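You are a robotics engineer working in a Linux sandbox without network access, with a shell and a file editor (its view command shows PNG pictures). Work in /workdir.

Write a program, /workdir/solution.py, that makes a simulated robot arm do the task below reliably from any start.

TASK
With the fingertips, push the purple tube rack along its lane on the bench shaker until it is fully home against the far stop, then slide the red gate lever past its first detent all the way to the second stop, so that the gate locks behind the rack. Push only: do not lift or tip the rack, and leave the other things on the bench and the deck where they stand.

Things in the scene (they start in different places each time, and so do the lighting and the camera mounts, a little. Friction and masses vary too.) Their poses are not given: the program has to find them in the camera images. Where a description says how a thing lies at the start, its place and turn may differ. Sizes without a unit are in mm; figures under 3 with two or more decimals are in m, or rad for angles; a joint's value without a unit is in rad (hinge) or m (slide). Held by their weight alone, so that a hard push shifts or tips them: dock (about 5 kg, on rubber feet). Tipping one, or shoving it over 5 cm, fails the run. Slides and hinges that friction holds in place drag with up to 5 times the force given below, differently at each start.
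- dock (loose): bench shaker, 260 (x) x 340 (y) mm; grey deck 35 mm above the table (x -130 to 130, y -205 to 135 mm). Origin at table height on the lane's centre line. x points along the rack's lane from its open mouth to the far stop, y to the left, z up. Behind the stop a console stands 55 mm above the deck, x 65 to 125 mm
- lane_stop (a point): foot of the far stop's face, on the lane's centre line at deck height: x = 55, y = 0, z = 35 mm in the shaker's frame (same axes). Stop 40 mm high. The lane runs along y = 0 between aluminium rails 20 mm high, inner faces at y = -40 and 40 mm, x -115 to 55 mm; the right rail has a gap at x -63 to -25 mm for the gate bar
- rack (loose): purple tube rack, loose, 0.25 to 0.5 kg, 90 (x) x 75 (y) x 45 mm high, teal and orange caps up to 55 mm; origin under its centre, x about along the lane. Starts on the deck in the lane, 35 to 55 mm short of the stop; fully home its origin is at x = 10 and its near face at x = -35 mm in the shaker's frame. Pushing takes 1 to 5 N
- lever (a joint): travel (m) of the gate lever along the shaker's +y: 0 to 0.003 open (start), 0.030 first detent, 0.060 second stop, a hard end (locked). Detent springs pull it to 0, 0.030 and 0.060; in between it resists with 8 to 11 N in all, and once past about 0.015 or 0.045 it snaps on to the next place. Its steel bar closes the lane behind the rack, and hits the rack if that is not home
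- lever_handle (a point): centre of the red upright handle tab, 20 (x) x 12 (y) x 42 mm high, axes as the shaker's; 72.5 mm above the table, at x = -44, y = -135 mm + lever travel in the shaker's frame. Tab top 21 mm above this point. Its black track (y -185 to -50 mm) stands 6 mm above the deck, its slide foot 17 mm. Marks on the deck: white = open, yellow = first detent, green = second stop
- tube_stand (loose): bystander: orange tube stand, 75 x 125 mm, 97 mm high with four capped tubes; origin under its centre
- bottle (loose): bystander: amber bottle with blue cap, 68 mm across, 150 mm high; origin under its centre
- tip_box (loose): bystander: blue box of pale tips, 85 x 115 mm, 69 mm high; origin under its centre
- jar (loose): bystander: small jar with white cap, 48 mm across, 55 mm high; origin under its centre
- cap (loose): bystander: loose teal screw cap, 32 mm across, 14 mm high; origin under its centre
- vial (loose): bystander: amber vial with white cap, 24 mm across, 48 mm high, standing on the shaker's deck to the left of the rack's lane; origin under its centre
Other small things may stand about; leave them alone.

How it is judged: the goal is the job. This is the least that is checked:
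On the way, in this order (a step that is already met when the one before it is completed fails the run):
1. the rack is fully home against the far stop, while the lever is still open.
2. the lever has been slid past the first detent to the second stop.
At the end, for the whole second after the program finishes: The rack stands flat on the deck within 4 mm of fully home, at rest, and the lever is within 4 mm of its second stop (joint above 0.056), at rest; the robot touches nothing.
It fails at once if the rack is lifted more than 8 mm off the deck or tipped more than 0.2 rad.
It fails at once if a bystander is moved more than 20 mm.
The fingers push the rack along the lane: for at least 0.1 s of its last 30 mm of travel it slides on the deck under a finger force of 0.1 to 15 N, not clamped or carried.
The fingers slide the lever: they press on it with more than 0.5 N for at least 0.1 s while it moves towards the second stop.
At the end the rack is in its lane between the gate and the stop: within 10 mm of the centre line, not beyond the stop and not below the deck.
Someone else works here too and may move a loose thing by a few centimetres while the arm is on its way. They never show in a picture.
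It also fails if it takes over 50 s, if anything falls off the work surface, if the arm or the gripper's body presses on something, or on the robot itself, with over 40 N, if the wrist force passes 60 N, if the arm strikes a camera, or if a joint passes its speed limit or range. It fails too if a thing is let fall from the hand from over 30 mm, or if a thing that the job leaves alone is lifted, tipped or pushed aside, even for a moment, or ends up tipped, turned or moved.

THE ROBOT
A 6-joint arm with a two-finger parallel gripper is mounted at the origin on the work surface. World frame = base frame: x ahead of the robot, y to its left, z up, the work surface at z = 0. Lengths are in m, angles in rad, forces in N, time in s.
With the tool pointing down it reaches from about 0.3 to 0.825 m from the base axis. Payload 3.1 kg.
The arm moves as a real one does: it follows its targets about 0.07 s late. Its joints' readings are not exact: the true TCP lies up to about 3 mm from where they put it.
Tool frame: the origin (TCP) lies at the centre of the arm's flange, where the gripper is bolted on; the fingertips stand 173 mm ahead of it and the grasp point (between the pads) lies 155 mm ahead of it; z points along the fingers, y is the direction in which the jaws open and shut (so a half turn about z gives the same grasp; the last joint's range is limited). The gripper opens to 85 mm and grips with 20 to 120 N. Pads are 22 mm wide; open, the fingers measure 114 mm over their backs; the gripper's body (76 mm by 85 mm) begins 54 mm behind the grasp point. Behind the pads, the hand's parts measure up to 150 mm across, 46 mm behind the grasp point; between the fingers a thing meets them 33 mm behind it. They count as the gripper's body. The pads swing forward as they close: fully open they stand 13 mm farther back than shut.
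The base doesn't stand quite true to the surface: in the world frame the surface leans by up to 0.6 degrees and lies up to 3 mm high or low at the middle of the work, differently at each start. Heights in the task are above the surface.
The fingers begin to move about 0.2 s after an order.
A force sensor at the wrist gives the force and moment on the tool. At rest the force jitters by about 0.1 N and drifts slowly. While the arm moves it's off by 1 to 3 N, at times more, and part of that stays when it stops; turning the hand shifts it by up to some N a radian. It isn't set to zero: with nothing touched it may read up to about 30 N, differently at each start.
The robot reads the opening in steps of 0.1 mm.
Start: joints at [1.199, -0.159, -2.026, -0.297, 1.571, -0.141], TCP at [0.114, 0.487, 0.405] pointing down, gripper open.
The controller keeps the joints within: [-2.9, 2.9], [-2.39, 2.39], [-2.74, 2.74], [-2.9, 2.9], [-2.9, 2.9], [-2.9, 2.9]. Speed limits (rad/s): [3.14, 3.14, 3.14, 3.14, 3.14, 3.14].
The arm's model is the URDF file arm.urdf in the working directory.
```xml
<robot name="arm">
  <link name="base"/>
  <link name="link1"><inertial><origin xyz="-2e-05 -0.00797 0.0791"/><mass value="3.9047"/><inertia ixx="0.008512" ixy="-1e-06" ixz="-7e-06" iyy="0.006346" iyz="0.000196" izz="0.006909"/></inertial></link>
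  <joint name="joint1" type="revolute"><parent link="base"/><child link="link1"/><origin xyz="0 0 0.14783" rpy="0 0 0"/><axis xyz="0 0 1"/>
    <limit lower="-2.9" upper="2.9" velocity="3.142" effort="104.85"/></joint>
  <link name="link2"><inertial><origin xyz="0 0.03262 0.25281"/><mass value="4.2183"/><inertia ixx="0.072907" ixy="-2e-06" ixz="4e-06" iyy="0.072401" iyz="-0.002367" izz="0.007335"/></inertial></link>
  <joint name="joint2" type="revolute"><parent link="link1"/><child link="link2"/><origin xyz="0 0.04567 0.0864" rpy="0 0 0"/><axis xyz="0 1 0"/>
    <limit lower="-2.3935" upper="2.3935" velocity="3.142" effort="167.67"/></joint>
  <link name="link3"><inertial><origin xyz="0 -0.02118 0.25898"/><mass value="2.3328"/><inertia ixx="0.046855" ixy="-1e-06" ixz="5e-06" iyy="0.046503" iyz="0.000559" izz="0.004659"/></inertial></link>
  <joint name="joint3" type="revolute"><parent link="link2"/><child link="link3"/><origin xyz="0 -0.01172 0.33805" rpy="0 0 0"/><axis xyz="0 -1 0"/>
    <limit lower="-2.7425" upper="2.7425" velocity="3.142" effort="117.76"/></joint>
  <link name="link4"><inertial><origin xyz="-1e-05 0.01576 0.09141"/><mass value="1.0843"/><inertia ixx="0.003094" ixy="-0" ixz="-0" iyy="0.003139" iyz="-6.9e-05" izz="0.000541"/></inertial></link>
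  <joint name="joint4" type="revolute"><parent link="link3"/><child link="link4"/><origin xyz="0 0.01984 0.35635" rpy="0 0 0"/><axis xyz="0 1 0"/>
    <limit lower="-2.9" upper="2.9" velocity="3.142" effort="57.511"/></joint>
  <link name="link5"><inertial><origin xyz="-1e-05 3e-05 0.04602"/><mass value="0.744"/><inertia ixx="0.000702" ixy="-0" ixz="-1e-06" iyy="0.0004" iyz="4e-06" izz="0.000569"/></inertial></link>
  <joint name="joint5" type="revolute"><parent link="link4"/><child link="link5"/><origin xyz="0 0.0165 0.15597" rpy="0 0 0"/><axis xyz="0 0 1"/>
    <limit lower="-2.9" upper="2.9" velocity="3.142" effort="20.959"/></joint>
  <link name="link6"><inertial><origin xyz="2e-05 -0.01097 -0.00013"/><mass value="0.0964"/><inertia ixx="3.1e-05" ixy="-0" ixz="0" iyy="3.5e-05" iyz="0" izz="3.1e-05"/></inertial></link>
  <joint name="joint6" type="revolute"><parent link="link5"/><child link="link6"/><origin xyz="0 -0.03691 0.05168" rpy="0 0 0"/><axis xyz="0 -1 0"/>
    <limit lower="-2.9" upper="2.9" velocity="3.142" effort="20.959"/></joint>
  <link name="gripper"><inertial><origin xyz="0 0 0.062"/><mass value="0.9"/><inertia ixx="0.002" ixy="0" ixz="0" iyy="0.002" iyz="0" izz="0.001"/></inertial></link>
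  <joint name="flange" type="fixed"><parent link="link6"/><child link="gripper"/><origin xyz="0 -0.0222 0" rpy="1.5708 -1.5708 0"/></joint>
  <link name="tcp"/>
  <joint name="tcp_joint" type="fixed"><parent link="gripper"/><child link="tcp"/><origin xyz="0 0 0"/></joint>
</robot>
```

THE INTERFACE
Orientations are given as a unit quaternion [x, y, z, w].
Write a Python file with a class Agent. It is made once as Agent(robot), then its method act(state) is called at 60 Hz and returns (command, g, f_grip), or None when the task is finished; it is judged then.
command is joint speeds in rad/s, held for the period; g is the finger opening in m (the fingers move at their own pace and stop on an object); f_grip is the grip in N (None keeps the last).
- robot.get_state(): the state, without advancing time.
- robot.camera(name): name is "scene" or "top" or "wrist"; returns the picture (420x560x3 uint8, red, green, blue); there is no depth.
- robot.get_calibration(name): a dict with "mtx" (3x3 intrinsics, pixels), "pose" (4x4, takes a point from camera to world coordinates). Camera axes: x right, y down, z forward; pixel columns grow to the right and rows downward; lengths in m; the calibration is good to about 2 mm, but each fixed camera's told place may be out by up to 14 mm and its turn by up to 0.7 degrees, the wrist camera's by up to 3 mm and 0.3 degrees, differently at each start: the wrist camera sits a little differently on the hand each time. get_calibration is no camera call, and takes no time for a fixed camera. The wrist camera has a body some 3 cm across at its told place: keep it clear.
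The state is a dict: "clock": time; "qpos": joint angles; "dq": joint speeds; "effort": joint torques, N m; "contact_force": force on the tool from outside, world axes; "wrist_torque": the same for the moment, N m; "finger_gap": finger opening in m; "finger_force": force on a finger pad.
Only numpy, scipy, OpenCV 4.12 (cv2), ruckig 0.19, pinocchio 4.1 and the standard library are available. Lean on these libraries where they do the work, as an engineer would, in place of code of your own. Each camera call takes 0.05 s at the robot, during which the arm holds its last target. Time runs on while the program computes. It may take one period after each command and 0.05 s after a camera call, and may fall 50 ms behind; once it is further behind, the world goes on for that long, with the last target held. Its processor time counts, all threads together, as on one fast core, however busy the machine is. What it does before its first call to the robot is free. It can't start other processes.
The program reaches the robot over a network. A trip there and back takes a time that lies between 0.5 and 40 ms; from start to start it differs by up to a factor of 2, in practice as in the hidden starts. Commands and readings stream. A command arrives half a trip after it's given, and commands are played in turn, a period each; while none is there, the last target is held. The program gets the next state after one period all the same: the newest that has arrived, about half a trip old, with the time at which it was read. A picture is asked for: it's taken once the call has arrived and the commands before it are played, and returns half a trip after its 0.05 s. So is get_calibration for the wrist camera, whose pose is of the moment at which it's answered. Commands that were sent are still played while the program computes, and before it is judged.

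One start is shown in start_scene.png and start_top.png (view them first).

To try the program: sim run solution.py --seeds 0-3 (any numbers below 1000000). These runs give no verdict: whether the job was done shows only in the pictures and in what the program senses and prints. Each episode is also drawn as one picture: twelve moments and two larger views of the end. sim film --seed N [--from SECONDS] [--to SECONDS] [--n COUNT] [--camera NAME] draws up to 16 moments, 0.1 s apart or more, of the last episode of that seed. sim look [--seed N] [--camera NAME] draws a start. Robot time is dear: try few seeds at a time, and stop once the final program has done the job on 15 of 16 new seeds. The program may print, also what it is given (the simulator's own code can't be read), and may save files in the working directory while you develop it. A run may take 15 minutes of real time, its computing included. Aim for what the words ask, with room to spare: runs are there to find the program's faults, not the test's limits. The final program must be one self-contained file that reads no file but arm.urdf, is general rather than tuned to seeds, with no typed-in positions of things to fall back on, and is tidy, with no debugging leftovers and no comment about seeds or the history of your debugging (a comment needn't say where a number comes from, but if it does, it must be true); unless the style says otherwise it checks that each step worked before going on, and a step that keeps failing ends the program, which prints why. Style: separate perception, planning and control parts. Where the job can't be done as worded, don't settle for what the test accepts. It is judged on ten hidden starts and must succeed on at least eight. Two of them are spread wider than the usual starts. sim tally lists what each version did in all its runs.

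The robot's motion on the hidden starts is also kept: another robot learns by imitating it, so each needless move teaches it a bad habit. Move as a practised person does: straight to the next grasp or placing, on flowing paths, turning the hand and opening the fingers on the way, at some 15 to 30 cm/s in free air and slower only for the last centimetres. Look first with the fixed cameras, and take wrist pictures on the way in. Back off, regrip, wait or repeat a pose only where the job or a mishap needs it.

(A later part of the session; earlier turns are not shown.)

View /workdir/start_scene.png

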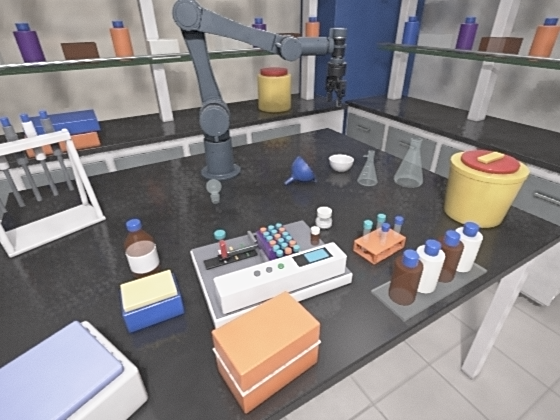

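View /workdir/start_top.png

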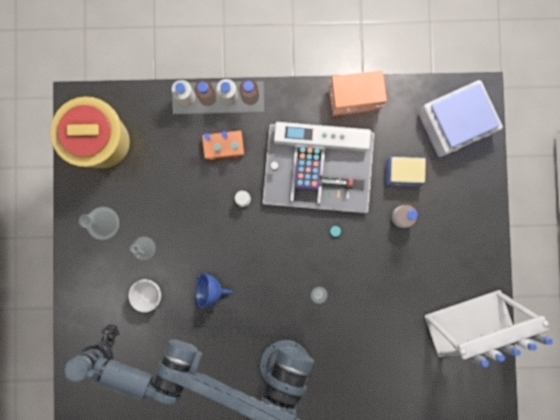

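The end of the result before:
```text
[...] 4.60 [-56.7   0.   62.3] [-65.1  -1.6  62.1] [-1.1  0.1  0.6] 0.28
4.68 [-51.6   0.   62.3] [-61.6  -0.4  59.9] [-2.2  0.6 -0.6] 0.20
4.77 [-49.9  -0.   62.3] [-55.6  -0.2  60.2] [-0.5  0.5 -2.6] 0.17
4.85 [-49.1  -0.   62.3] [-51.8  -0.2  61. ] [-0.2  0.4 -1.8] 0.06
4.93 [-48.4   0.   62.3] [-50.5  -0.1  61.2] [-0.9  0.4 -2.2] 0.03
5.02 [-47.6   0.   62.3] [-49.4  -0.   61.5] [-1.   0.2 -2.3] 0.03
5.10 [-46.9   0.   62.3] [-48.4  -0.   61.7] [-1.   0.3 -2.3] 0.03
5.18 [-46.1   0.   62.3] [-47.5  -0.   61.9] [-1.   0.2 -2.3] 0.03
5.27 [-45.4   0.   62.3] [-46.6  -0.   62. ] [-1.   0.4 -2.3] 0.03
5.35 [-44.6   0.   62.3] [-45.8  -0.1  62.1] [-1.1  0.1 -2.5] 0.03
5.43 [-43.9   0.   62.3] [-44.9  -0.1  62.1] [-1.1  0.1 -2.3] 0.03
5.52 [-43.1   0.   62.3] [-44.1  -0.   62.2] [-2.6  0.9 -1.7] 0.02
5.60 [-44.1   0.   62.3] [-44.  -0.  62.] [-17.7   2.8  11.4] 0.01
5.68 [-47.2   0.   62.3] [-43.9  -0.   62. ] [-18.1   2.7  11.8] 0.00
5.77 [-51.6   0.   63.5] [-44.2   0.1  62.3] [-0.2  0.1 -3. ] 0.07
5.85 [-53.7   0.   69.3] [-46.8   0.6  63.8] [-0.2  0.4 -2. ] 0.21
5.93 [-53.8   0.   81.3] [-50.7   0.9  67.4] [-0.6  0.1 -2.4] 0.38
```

```bash
cd /workdir; sim run solution.py --seeds 100-107
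```

```text
seed 100: ran (11.63 s, 0.15 s of it while the program computed)
  peaks (forces smoothed over 0.04 s; joint_speed as a share of its limit): {'wrist_N': 23.52, 'joint_speed': 0.67}
  printed:
    Done: the rack is home and the gate is locked.
seed 101: ran (11.57 s, 0.17 s of it while the program computed)
  peaks (forces smoothed over 0.04 s; joint_speed as a share of its limit): {'wrist_N': 23.89, 'joint_speed': 0.64}
  printed:
    Done: the rack is home and the gate is locked.
seed 102: ran (11.06 s, 0.14 s of it while the program computed)
  peaks (forces smoothed over 0.04 s; joint_speed as a share of its limit): {'wrist_N': 28.37, 'joint_speed': 0.67}
  printed:
    Done: the rack is home and the gate is locked.
seed 103: ran (11.87 s, 0.13 s of it while the program computed)
  peaks (forces smoothed over 0.04 s; joint_speed as a share of its limit): {'wrist_N': 23.2, 'joint_speed': 0.63}
  printed:
    Done: the rack is home and the gate is locked.
seed 104: ran (11.73 s, 0.16 s of it while the program computed)
  peaks (forces smoothed over 0.04 s; joint_speed as a share of its limit): {'wrist_N': 26.89, 'joint_speed': 0.64}
  printed:
    Done: the rack is home and the gate is locked.
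seed 105: ran (11.5 s, 0.17 s of it while the program computed)
  peaks (forces smoothed over 0.04 s; joint_speed as a share of its limit): {'wrist_N': 25.11, 'joint_speed': 0.64}
  printed:
    Done: the rack is home and the gate is locked.
seed 106: ran (11.08 s, 0.17 s of it while the program computed)
  peaks (forces smoothed over 0.04 s; joint_speed as a share of its limit): {'wrist_N': 20.3, 'joint_speed': 0.65}
  printed:
    Done: the rack is home and the gate is locked.
seed 107: ran (11.72 s, 0.16 s of it while the program computed)
  peaks (forces smoothed over 0.04 s; joint_speed as a share of its limit): {'wrist_N': 18.15, 'joint_speed': 0.63}
  printed:
    Done: the rack is home and the gate is locked.
seed 100 drawn, picture: /workdir/pics/film_26_100.png
seed 101 drawn, picture: /workdir/pics/film_26_101.png
seed 102 drawn, picture: /workdir/pics/film_26_102.png
seed 103 drawn, picture: /workdir/pics/film_26_103.png
seed 104 drawn, picture: /workdir/pics/film_26_104.png
seed 105 drawn, picture: /workdir/pics/film_26_105.png
seed 106 drawn, picture: /workdir/pics/film_26_106.png
seed 107 drawn, picture: /workdir/pics/film_26_107.png
8 run
```

```bash
cd /workdir; cat > dev/ends.py <<'E'
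import sys,glob,cv2,numpy as np
fs=[glob.glob(f'pics/film_*_{s}.png')[-1] for s in range(int(sys.argv[1]),int(sys.argv[1])+8)]
out=[]
for f in fs:
    im=cv2.imread(f);end=cv2.resize(im[675:],None,fx=.62,fy=.62,interpolation=cv2.INTER_AREA)
    a=im[60:200,50:250];b=im[510:650,950:1150]
    out.append(np.hstack([cv2.resize(np.vstack([a,b]),(200,end.shape[0])),end]))
cv2.imwrite('m.png',np.vstack([np.hstack(out[i:i+2]) for i in range(0,8,2)]))
E
python dev/ends.py 100
```

View /workdir/m.png

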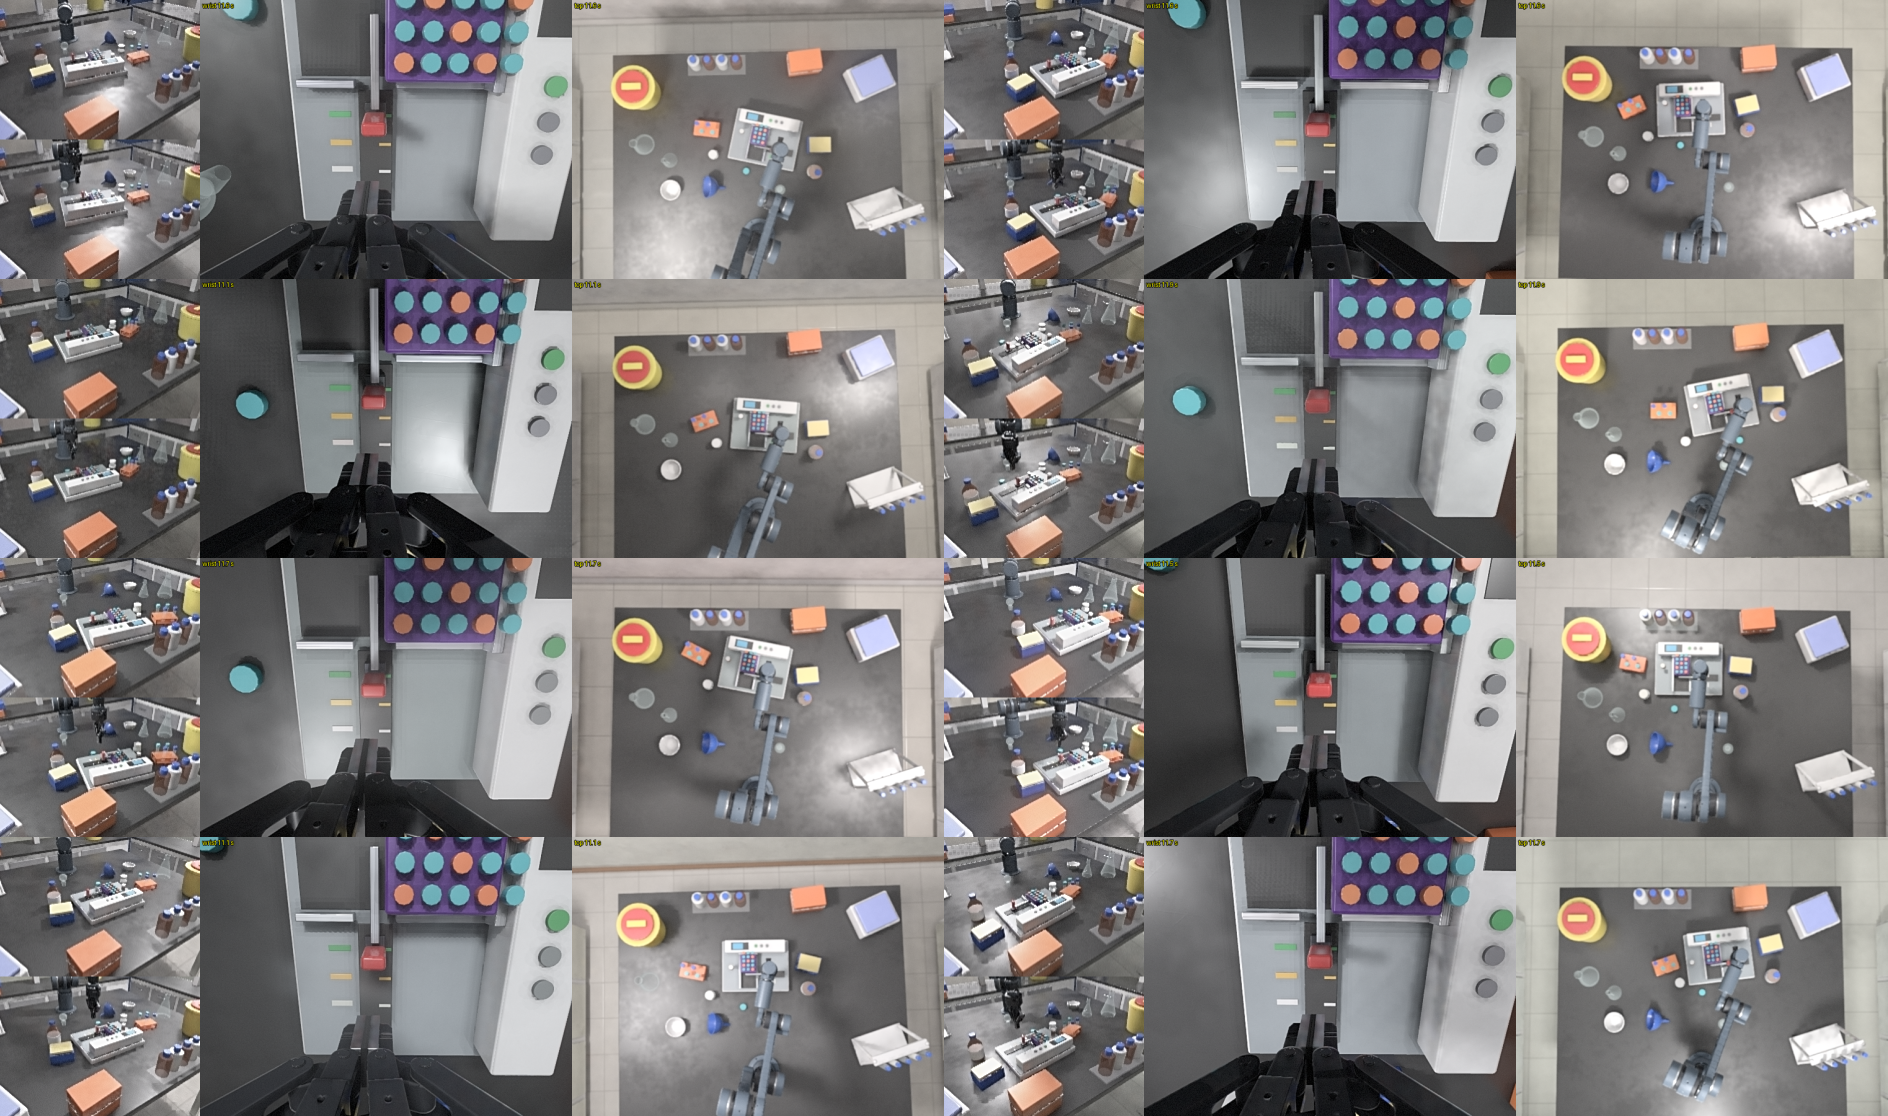

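```bash
cd /workdir; sim run solution.py --seeds 108-115 | grep -v drawn; python dev/ends.py 108; sim tally; sed -n '1,/^# =* planning/p' solution.py
```

View /workdir/m.png

```text
seed 108: ran (11.82 s, 0.13 s of it while the program computed)
  peaks (forces smoothed over 0.04 s; joint_speed as a share of its limit): {'wrist_N': 25.37, 'joint_speed': 0.65}
  printed:
    Done: the rack is home and the gate is locked.
seed 109: ran (11.06 s, 0.23 s of it while the program computed)
  peaks (forces smoothed over 0.04 s; joint_speed as a share of its limit): {'wrist_N': 22.38, 'joint_speed': 0.66}
  printed:
    Done: the rack is home and the gate is locked.
seed 110: ran (11.87 s, 0.15 s of it while the program computed)
  peaks (forces smoothed over 0.04 s; joint_speed as a share of its limit): {'wrist_N': 21.85, 'joint_speed': 0.64}
  printed:
    Done: the rack is home and the gate is locked.
seed 111: ran (11.5 s, 0.16 s of it while the program computed)
  peaks (forces smoothed over 0.04 s; joint_speed as a share of its limit): {'wrist_N': 22.67, 'joint_speed': 0.66}
  printed:
    Done: the rack is home and the gate is locked.
seed 112: ran (11.12 s, 0.14 s of it while the program computed)
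  peaks (forces smoothed over 0.04 s; joint_speed as a share of its limit): {'wrist_N': 22.72, 'joint_speed': 0.65}
  printed:
    Done: the rack is home and the gate is locked.
seed 113: ran (10.94 s, 0.14 s of it while the program computed)
  peaks (forces smoothed over 0.04 s; joint_speed as a share of its limit): {'wrist_N': 27.02, 'joint_speed': 0.66}
  printed:
    Done: the rack is home and the gate is locked.
seed 114: ran (11.28 s, 0.13 s of it while the program computed)
  peaks (forces smoothed over 0.04 s; joint_speed as a share of its limit): {'wrist_N': 22.88, 'joint_speed': 0.65}
  printed:
    Done: the rack is home and the gate is locked.
seed 115: ran (11.76 s, 0.16 s of it while the program computed)
  peaks (forces smoothed over 0.04 s; joint_speed as a share of its limit): {'wrist_N': 23.15, 'joint_speed': 0.62}
  printed:
    Done: the rack is home and the gate is locked.
8 run
version 1, dev/p0.py: 1 runs, on seeds 0; peak wrist force 0 N, highest fall 0 mm, largest shift of a thing to be left alone 0 mm
version 2, dev/p1.py: 1 runs, on seeds 0; peak wrist force 4 N, highest fall 0 mm, largest shift of a thing to be left alone 0 mm
version 3, dev/logged.py: 1 runs, on seeds 0; peak wrist force 36 N, highest fall 0 mm, largest shift of a thing to be left alone 2 mm
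version 4, dev/logged.py: 4 runs, on seeds 1-4; peak wrist force 33 N, highest fall 0 mm, largest shift of a thing to be left alone 3 mm
version 5, dev/logged.py: 6 runs, on seeds 5-10; peak wrist force 23 N, highest fall 0 mm, largest shift of a thing to be left alone 3 mm
version 6, dev/injected.py: 1 runs, on seeds 11; peak wrist force 21 N, highest fall 0 mm, largest shift of a thing to be left alone 37 mm
version 7, dev/injected.py: 1 runs, on seeds 11; peak wrist force 33 N, highest fall 0 mm, largest shift of a thing to be left alone 7 mm
version 8, dev/logged.py: 2 runs, on seeds 8-9; peak wrist force 25 N, highest fall 0 mm, largest shift of a thing to be left alone 0 mm
version 9, dev/leaning.py: 1 runs, on seeds 8; peak wrist force 22 N, highest fall 0 mm, largest shift of a thing to be left alone 0 mm
version 10, solution.py as it stands: 16 runs, on seeds 100-115; peak wrist force 28 N, highest fall 0 mm, largest shift of a thing to be left alone 0 mm
"""Push the tube rack home on the bench shaker, then slide the gate lever to its second stop.

Perception  finds the shaker by matching a drawn model of it to a picture, and reads the
            rack and the lever off the same picture.
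Planning    says where the fingertips go, and joins overlapping strokes into a flowing path.
Control     streams the path to the joints, watches the wrist force and runs the job.

Units are m, rad, N and s, except in the table of the shaker's parts.
"""
from collections import deque
from dataclasses import dataclass, replace

import cv2
import numpy as np
import pinocchio as pin
import ruckig
from scipy.interpolate import CubicHermiteSpline
from scipy.ndimage import map_coordinates
from scipy.optimize import least_squares

cv2.setNumThreads(1)

PERIOD = 1 / 60
EXPOSURE = 0.05             # time a camera call takes at the robot
ARM_LAG = 0.09              # from a command to the arm's getting there
START_JOINTS = np.array([1.199, -0.159, -2.026, -0.297, 1.571, -0.141])
JOINT_RANGE = np.array([2.9, 2.39, 2.74, 2.9, 2.9, 2.9])
FINGER_LENGTH = 0.173
PAD_HALF_WIDTH = 0.011

# In the shaker's frame.
DECK_Z = 0.035
RACK_TOP_Z = 0.080
RACK_HOME = -0.035          # x of the rack's near face when it is home
RACK_FARTHEST_OUT = -0.090  # the same, at the widest start
HANDLE_X, HANDLE_Y = -0.044, -0.135
HANDLE_SEEN_Z = 0.077       # middle of the part of the handle that shows from above
HANDLE_HALF_THICKNESS = 0.006
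LEVER_LOCKED = 0.060


class Failure(Exception):
    """The job cannot go on; the message says why."""


def rot_z(angle):
    c, s = np.cos(angle), np.sin(angle)
    return np.array([[c, -s, 0.0], [s, c, 0.0], [0.0, 0.0, 1.0]])


# ======================================================================== perception

MIN_CORRELATION = 0.52      # between picture and model, for a match to count
LEVER_READING_ERROR = 0.008


@dataclass(frozen=True)
class Shaker:
    """What is known of the shaker: its frame, the rack's near face and the lever's travel."""
    origin: np.ndarray
    yaw: float
    rack_face: float = RACK_FARTHEST_OUT
    travel: float = 0.0

    def to_world(self, point):
        return self.origin + rot_z(self.yaw) @ point

    def to_local(self, point):
        return (point - self.origin) @ rot_z(self.yaw)


class Picture:
    """A Lab image with its calibration; rows from `clear_rows` down are left out."""

    def __init__(self, rgb, mtx, pose, clear_rows=None):
        self.lab = cv2.cvtColor(rgb[:clear_rows], cv2.COLOR_RGB2LAB)
        self.eye = pose[:3, 3]
        self.axis = pose[:3, 2]
        self.projection = mtx @ np.linalg.inv(pose)[:3]


class Grid:
    """Square cells over a level rectangle of the shaker's frame: columns along x, rows along y."""

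    def __init__(self, x_range, y_range, cell):
        self.cell = cell
        self.corner = np.array([x_range[0], y_range[0]])
        self.size = (round(np.ptp(x_range) / cell) + 1, round(np.ptp(y_range) / cell) + 1)

    def to_metres(self, cells):
        return self.corner + self.cell * np.asarray(cells)

    def to_cells(self, xy):
        return (xy - self.corner) / self.cell

    def widened(self, cells):
        low, high = self.to_metres([[-cells, -cells], np.add(self.size, cells - 1)])
        return Grid((low[0], high[0]), (low[1], high[1]), self.cell)

    def sample(self, picture, shaker, height):
        """The picture laid out on the grid at this height, and the mask of the cells it covers."""
        plane = np.zeros((4, 3))
        plane[:3, :2] = self.cell * rot_z(shaker.yaw)[:, :2]
        plane[:, 2] = [*shaker.to_world([*self.corner, height]), 1.0]
        warp, flags = picture.projection @ plane, cv2.INTER_LINEAR | cv2.WARP_INVERSE_MAP
        lab = cv2.warpPerspective(picture.lab, warp, self.size, flags=flags,
                                  borderMode=cv2.BORDER_REPLICATE)
        covered = cv2.warpPerspective(np.ones(picture.lab.shape[:2], np.uint8), warp, self.size,
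                                      flags=flags)
        return lab, cv2.erode(covered, np.ones((3, 3), np.uint8)) > 0


BENCH, GREY, BLACK, WHITE = (75, 75, 75), (155, 160, 165), (65, 65, 65), (220, 220, 220)
METAL, GREEN, YELLOW = (195, 195, 198), (95, 165, 105), (230, 200, 120)
BLUE, RED = (105, 165, 200), (195, 70, 70)
RACK_ROOM, CONSOLE_SIDE = (95, 75, 125), (180, 180, 180)


def shaker_parts(travel):
    """Boxes (x0, x1, y0, y1, z0, z1 in mm; colour) in the order in which to draw them.

    Two of them look different from start to start and are left out of comparisons: the room
    that the rack may take up in its lane, and the console's sides, which may be lit or shaded.
    """
    t = 1000 * travel
    marks = ((-75, GREEN), (-105, YELLOW), (-135, WHITE))
    return [
        ((-129.5, 129.5, -204.5, 134.5, 35, 35), GREY),
        ((-115, 55, -38, 38, 35, 35), BLACK),
        *(((-91, -69, y - 3, y + 3, 35, 35), colour) for y, colour in marks),
        ((-60, -28, -185, -50, 35, 41), BLACK),
        *(((-41, -29, y - 1.5, y + 1.5, 41, 41), colour) for y, colour in marks),
        ((-115, 55, 40, 46, 35, 55), METAL),
        ((-115, -63, -46, -40, 35, 55), METAL),
        ((-25, 55, -46, -40, 35, 55), METAL),
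        ((-48, -40, t - 129, t - 45, 54, 60), METAL),
        ((55, 65, -46, 46, 35, 75), METAL),
        ((-100, 55, -38, 38, 35, 85), RACK_ROOM),
        ((63, 127, -187, 117, 35, 88), CONSOLE_SIDE),
        ((65, 125, -185, 115, 90, 90), WHITE),
        ((75, 115, -5, 85, 90, 90), BLACK),
        ((80, 110, 25, 76, 90, 90), BLUE),
        ((88, 102, -48, -34, 92, 92), GREEN),
        ((-54, -34, t - 141, t - 129, 52, 93.5), RED),
    ]


def draw_shaker(grid, shaker, eye):
    """The shaker as `eye` would see it, laid out at deck height; and the cells fit to compare."""
    eye = shaker.to_local(eye)
    fine = 4                # drawn finer than the grid, so that edges fall between its cells
    rgb = cv2.resize(np.uint8([[BENCH]]), (fine * grid.size[0], fine * grid.size[1]),
                     interpolation=cv2.INTER_NEAREST)
    comparable = np.ones(grid.size[::-1], np.uint8)
    for box, colour in shaker_parts(shaker.travel):
        corners = np.array([(x, y, z) for x in box[:2] for y in box[2:4] for z in box[4:]])
        rays = corners / 1000 - eye
        on_deck = eye[:2] + rays[:, :2] * (DECK_Z - eye[2]) / rays[:, 2:]
        outline = cv2.convexHull(np.float32(grid.to_cells(on_deck)))
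        cv2.fillConvexPoly(rgb, np.int32(np.round(fine * (outline + 0.5) - 0.5)), colour)
        cv2.fillConvexPoly(comparable, np.int32(np.round(outline)),
                           int(colour not in (RACK_ROOM, CONSOLE_SIDE)))
    rgb = cv2.resize(rgb, grid.size, interpolation=cv2.INTER_AREA)
    return cv2.cvtColor(rgb, cv2.COLOR_RGB2LAB), comparable > 0


def contrast(lab, mask):
    """Local contrast in each Lab channel, squashed to +-1 so that the lighting hardly matters."""
    lab = lab.astype(np.float32)
    detail = cv2.GaussianBlur(lab, (5, 5), 0.9) - cv2.GaussianBlur(lab, (15, 15), 3.0)
    return np.tanh(detail / np.float32([16, 6, 6])) * mask[..., None]


def deck_grid(cell):
    return Grid((-0.145, 0.145), (-0.220, 0.150), cell)


def search_shaker(picture, guess, reach, turns, cell):
    """The best match to the model within `reach` of the guess, over the given turns from it."""
    grid, margin = deck_grid(cell), round(reach / cell)
    model = contrast(*draw_shaker(grid, guess, picture.eye))
    matches = []
    for turn in turns:
        trial = replace(guess, yaw=guess.yaw + turn)
        seen = contrast(*grid.widened(margin).sample(picture, trial, DECK_Z))
        _, score, _, place = cv2.minMaxLoc(cv2.matchTemplate(seen, model, cv2.TM_CCORR))
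        shift = cell * (np.array(place) - margin)
        matches.append((score, replace(trial, origin=trial.to_world([*shift, 0.0]))))
    return max(matches, key=lambda match: match[0])[1]


def refine_shaker(picture, guess, cell, fit_height):
    """Fit place, turn and perhaps height closely. Returns the shaker and the correlation."""
    grid = deck_grid(cell)
    lab, covered = grid.sample(picture, guess, DECK_Z)
    drawn, comparable = draw_shaker(grid, guess, picture.eye)
    seen, model = contrast(lab, covered), contrast(drawn, comparable & covered)
    edges = np.argwhere(np.abs(model) > 0.2)
    if len(edges) < 300:
        return guess, 0.0
    rows, cols, channels = edges[::1 + len(edges) // 1400].T
    wanted = model[rows, cols, channels] / np.linalg.norm(model[rows, cols, channels])
    eye = guess.to_local(picture.eye)
    points = grid.to_metres(np.c_[cols, rows])
    unit = cell * np.array([1, 1, 10, 2 if fit_height else 0])

    def misfit(steps):
        """Seen less drawn contrast along the edges, with the shaker shifted, turned and raised."""
        x, y, turn, rise = unit * steps
        xy = points @ rot_z(turn)[:2, :2].T + (x, y)
        xy = eye[:2] + (xy - eye[:2]) * (eye[2] - DECK_Z) / (eye[2] - DECK_Z - rise)
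        col, row = grid.to_cells(xy).T
        found = map_coordinates(seen, [row, col, channels], order=1, output=float)
        return found / (np.linalg.norm(found) + 1e-9) - wanted

    def slopes(steps):
        return np.column_stack([misfit(steps + h) - misfit(steps - h) for h in np.eye(4) / 2])

    fit = least_squares(misfit, np.zeros(4), slopes, ftol=1e-3, max_nfev=7)
    x, y, turn, rise = unit * fit.x
    return replace(guess, origin=guess.to_world([x, y, rise]), yaw=guess.yaw + turn), 1 - fit.cost


def find_shaker(picture):
    """Find the shaker anywhere around the middle of a picture from above; None if not there."""
    middle = picture.eye - picture.axis * picture.eye[2] / picture.axis[2]
    shaker = search_shaker(picture, Shaker(middle, 0.0), 0.35, np.radians(range(-72, 73, 6)), 0.007)
    for cell in (0.006, 0.003):
        shaker, correlation = refine_shaker(picture, shaker, cell, fit_height=False)
    return shaker if correlation > MIN_CORRELATION else None


def track_shaker(picture, guess):
    """Find the shaker near the guess in a wrist picture; None if it is not there."""
    guess = replace(guess, origin=guess.origin * (1, 1, 0))
    shaker = search_shaker(picture, guess, 0.09, np.radians(range(-12, 13, 6)), 0.004)
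    shaker, _ = refine_shaker(picture, shaker, 0.003, fit_height=False)
    travel = measure_lever(picture, shaker)
    if travel is not None and abs(travel - shaker.travel) > LEVER_READING_ERROR:
        shaker = replace(shaker, travel=travel)
    shaker, correlation = refine_shaker(picture, shaker, 0.0015, fit_height=True)
    on_bench = abs(shaker.origin[2]) < 0.018
    return shaker if on_bench and correlation > MIN_CORRELATION else None


def measure_rack(picture, shaker):
    """x of the rack's near face, from where its purple top begins; None if that is not in view."""
    grid = Grid((-0.170, 0.020), (-0.032, 0.032), 0.0005)
    lab, covered = grid.sample(picture, shaker, RACK_TOP_Z)
    neutral = np.median(picture.lab[::8, ::8], axis=(0, 1))
    tint = cv2.blur(lab, (3, 3)) - neutral
    purple = (tint[..., 1] - tint[..., 2] > 9) & (tint[..., 1] > 3) & covered
    purple = cv2.morphologyEx(purple.astype(np.uint8), cv2.MORPH_OPEN, np.ones((5, 5), np.uint8))
    rows = np.flatnonzero(purple.any(axis=1))
    if len(rows) < 20:
        return None
    starts = purple[rows].argmax(axis=1)
    face = round(np.percentile(starts, 8))      # the caps hide the edge in most rows
    if not covered[rows[starts <= face], max(face - 12, 0)].all():
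        return None
    return grid.to_metres([face, 0])[0]


def measure_lever(picture, shaker):
    """The lever's travel, from the middle of its red handle; None if that is not all in view."""
    grid = Grid((HANDLE_X - 0.04, HANDLE_X + 0.04), (HANDLE_Y - 0.04, HANDLE_Y + 0.09), 0.001)
    lab, covered = grid.sample(picture, shaker, HANDLE_SEEN_Z)
    a, b = lab[..., 1] - 128.0, lab[..., 2] - 128.0
    red = (a > 16) & (b > 0) & (b < 0.85 * a)
    count, labels, stats, centres = cv2.connectedComponentsWithStats(red.astype(np.uint8))
    if count < 2:
        return None
    handle = 1 + stats[1:, cv2.CC_STAT_AREA].argmax()
    if stats[handle, cv2.CC_STAT_AREA] < 150 or not covered[labels == handle].all():
        return None
    return grid.to_metres(centres[handle])[1] - HANDLE_Y


# ======================================================================== planning
```

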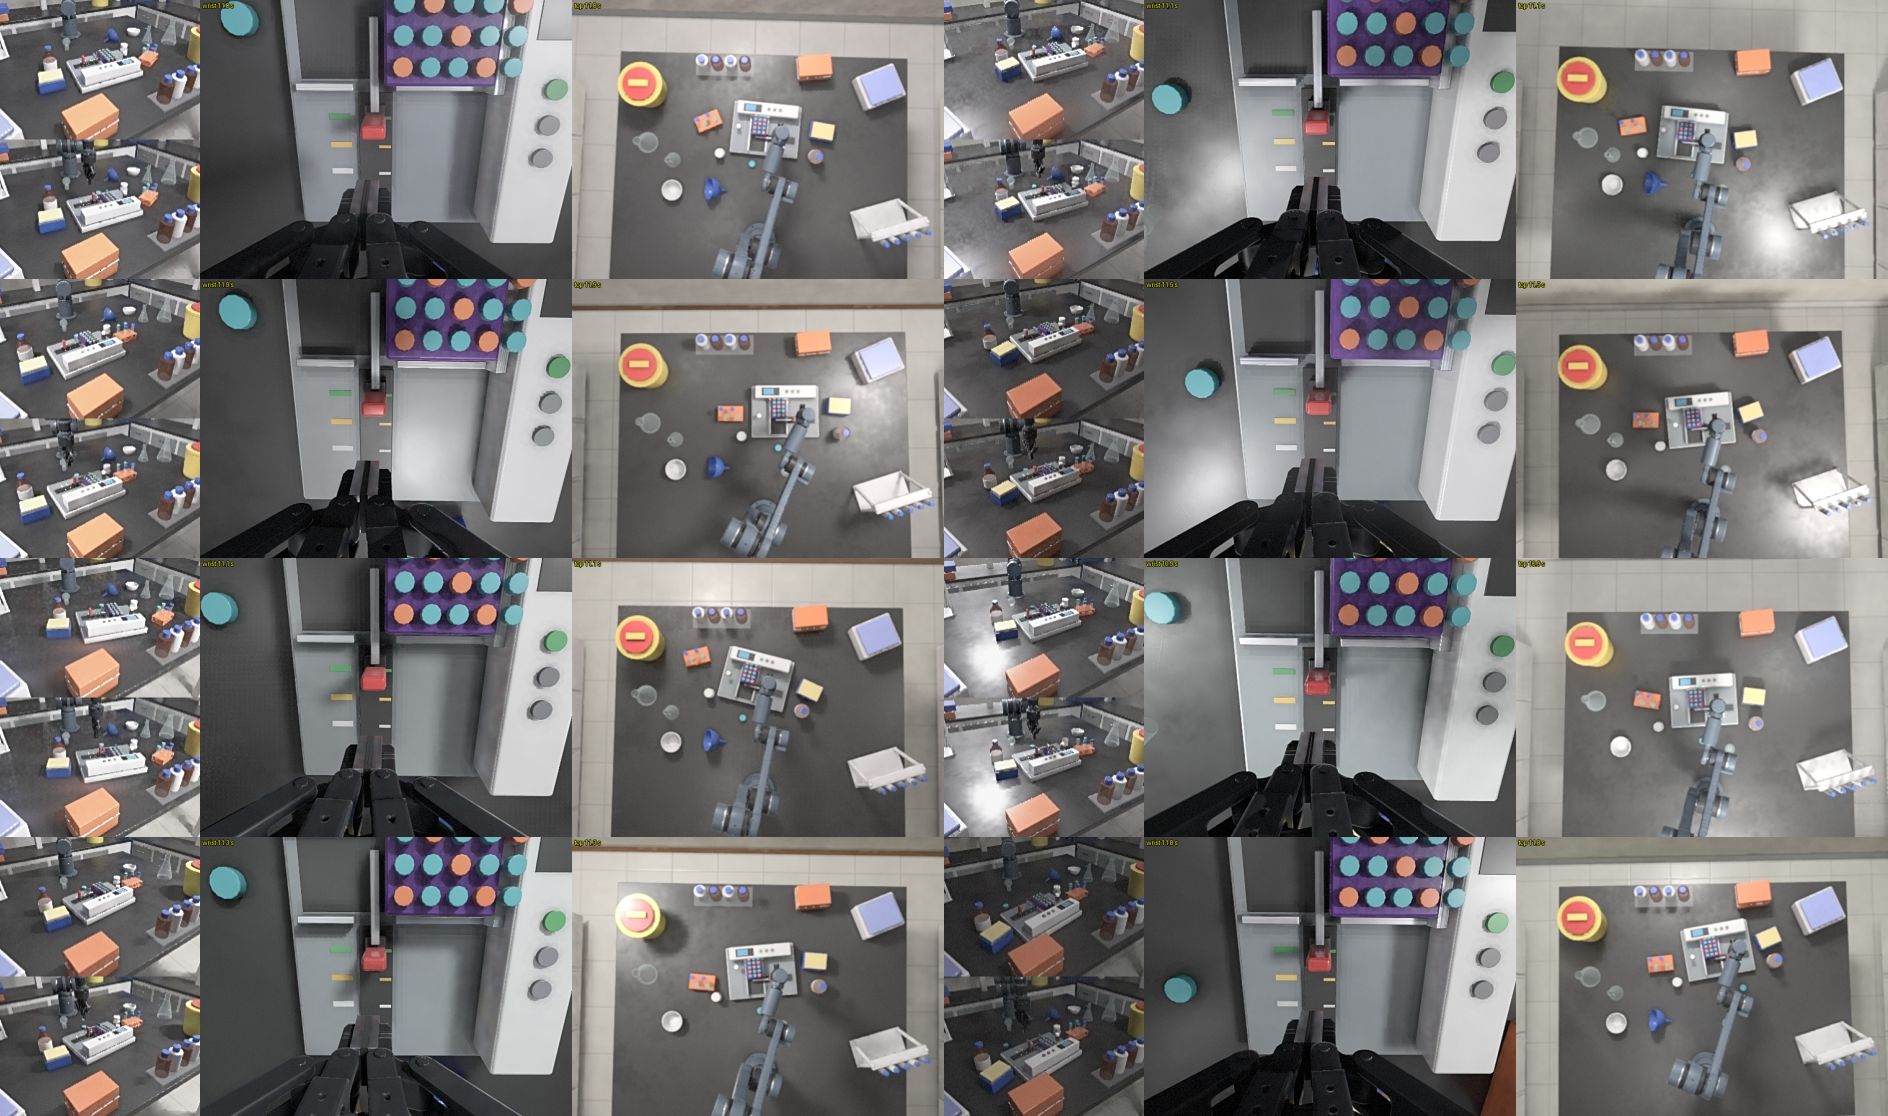

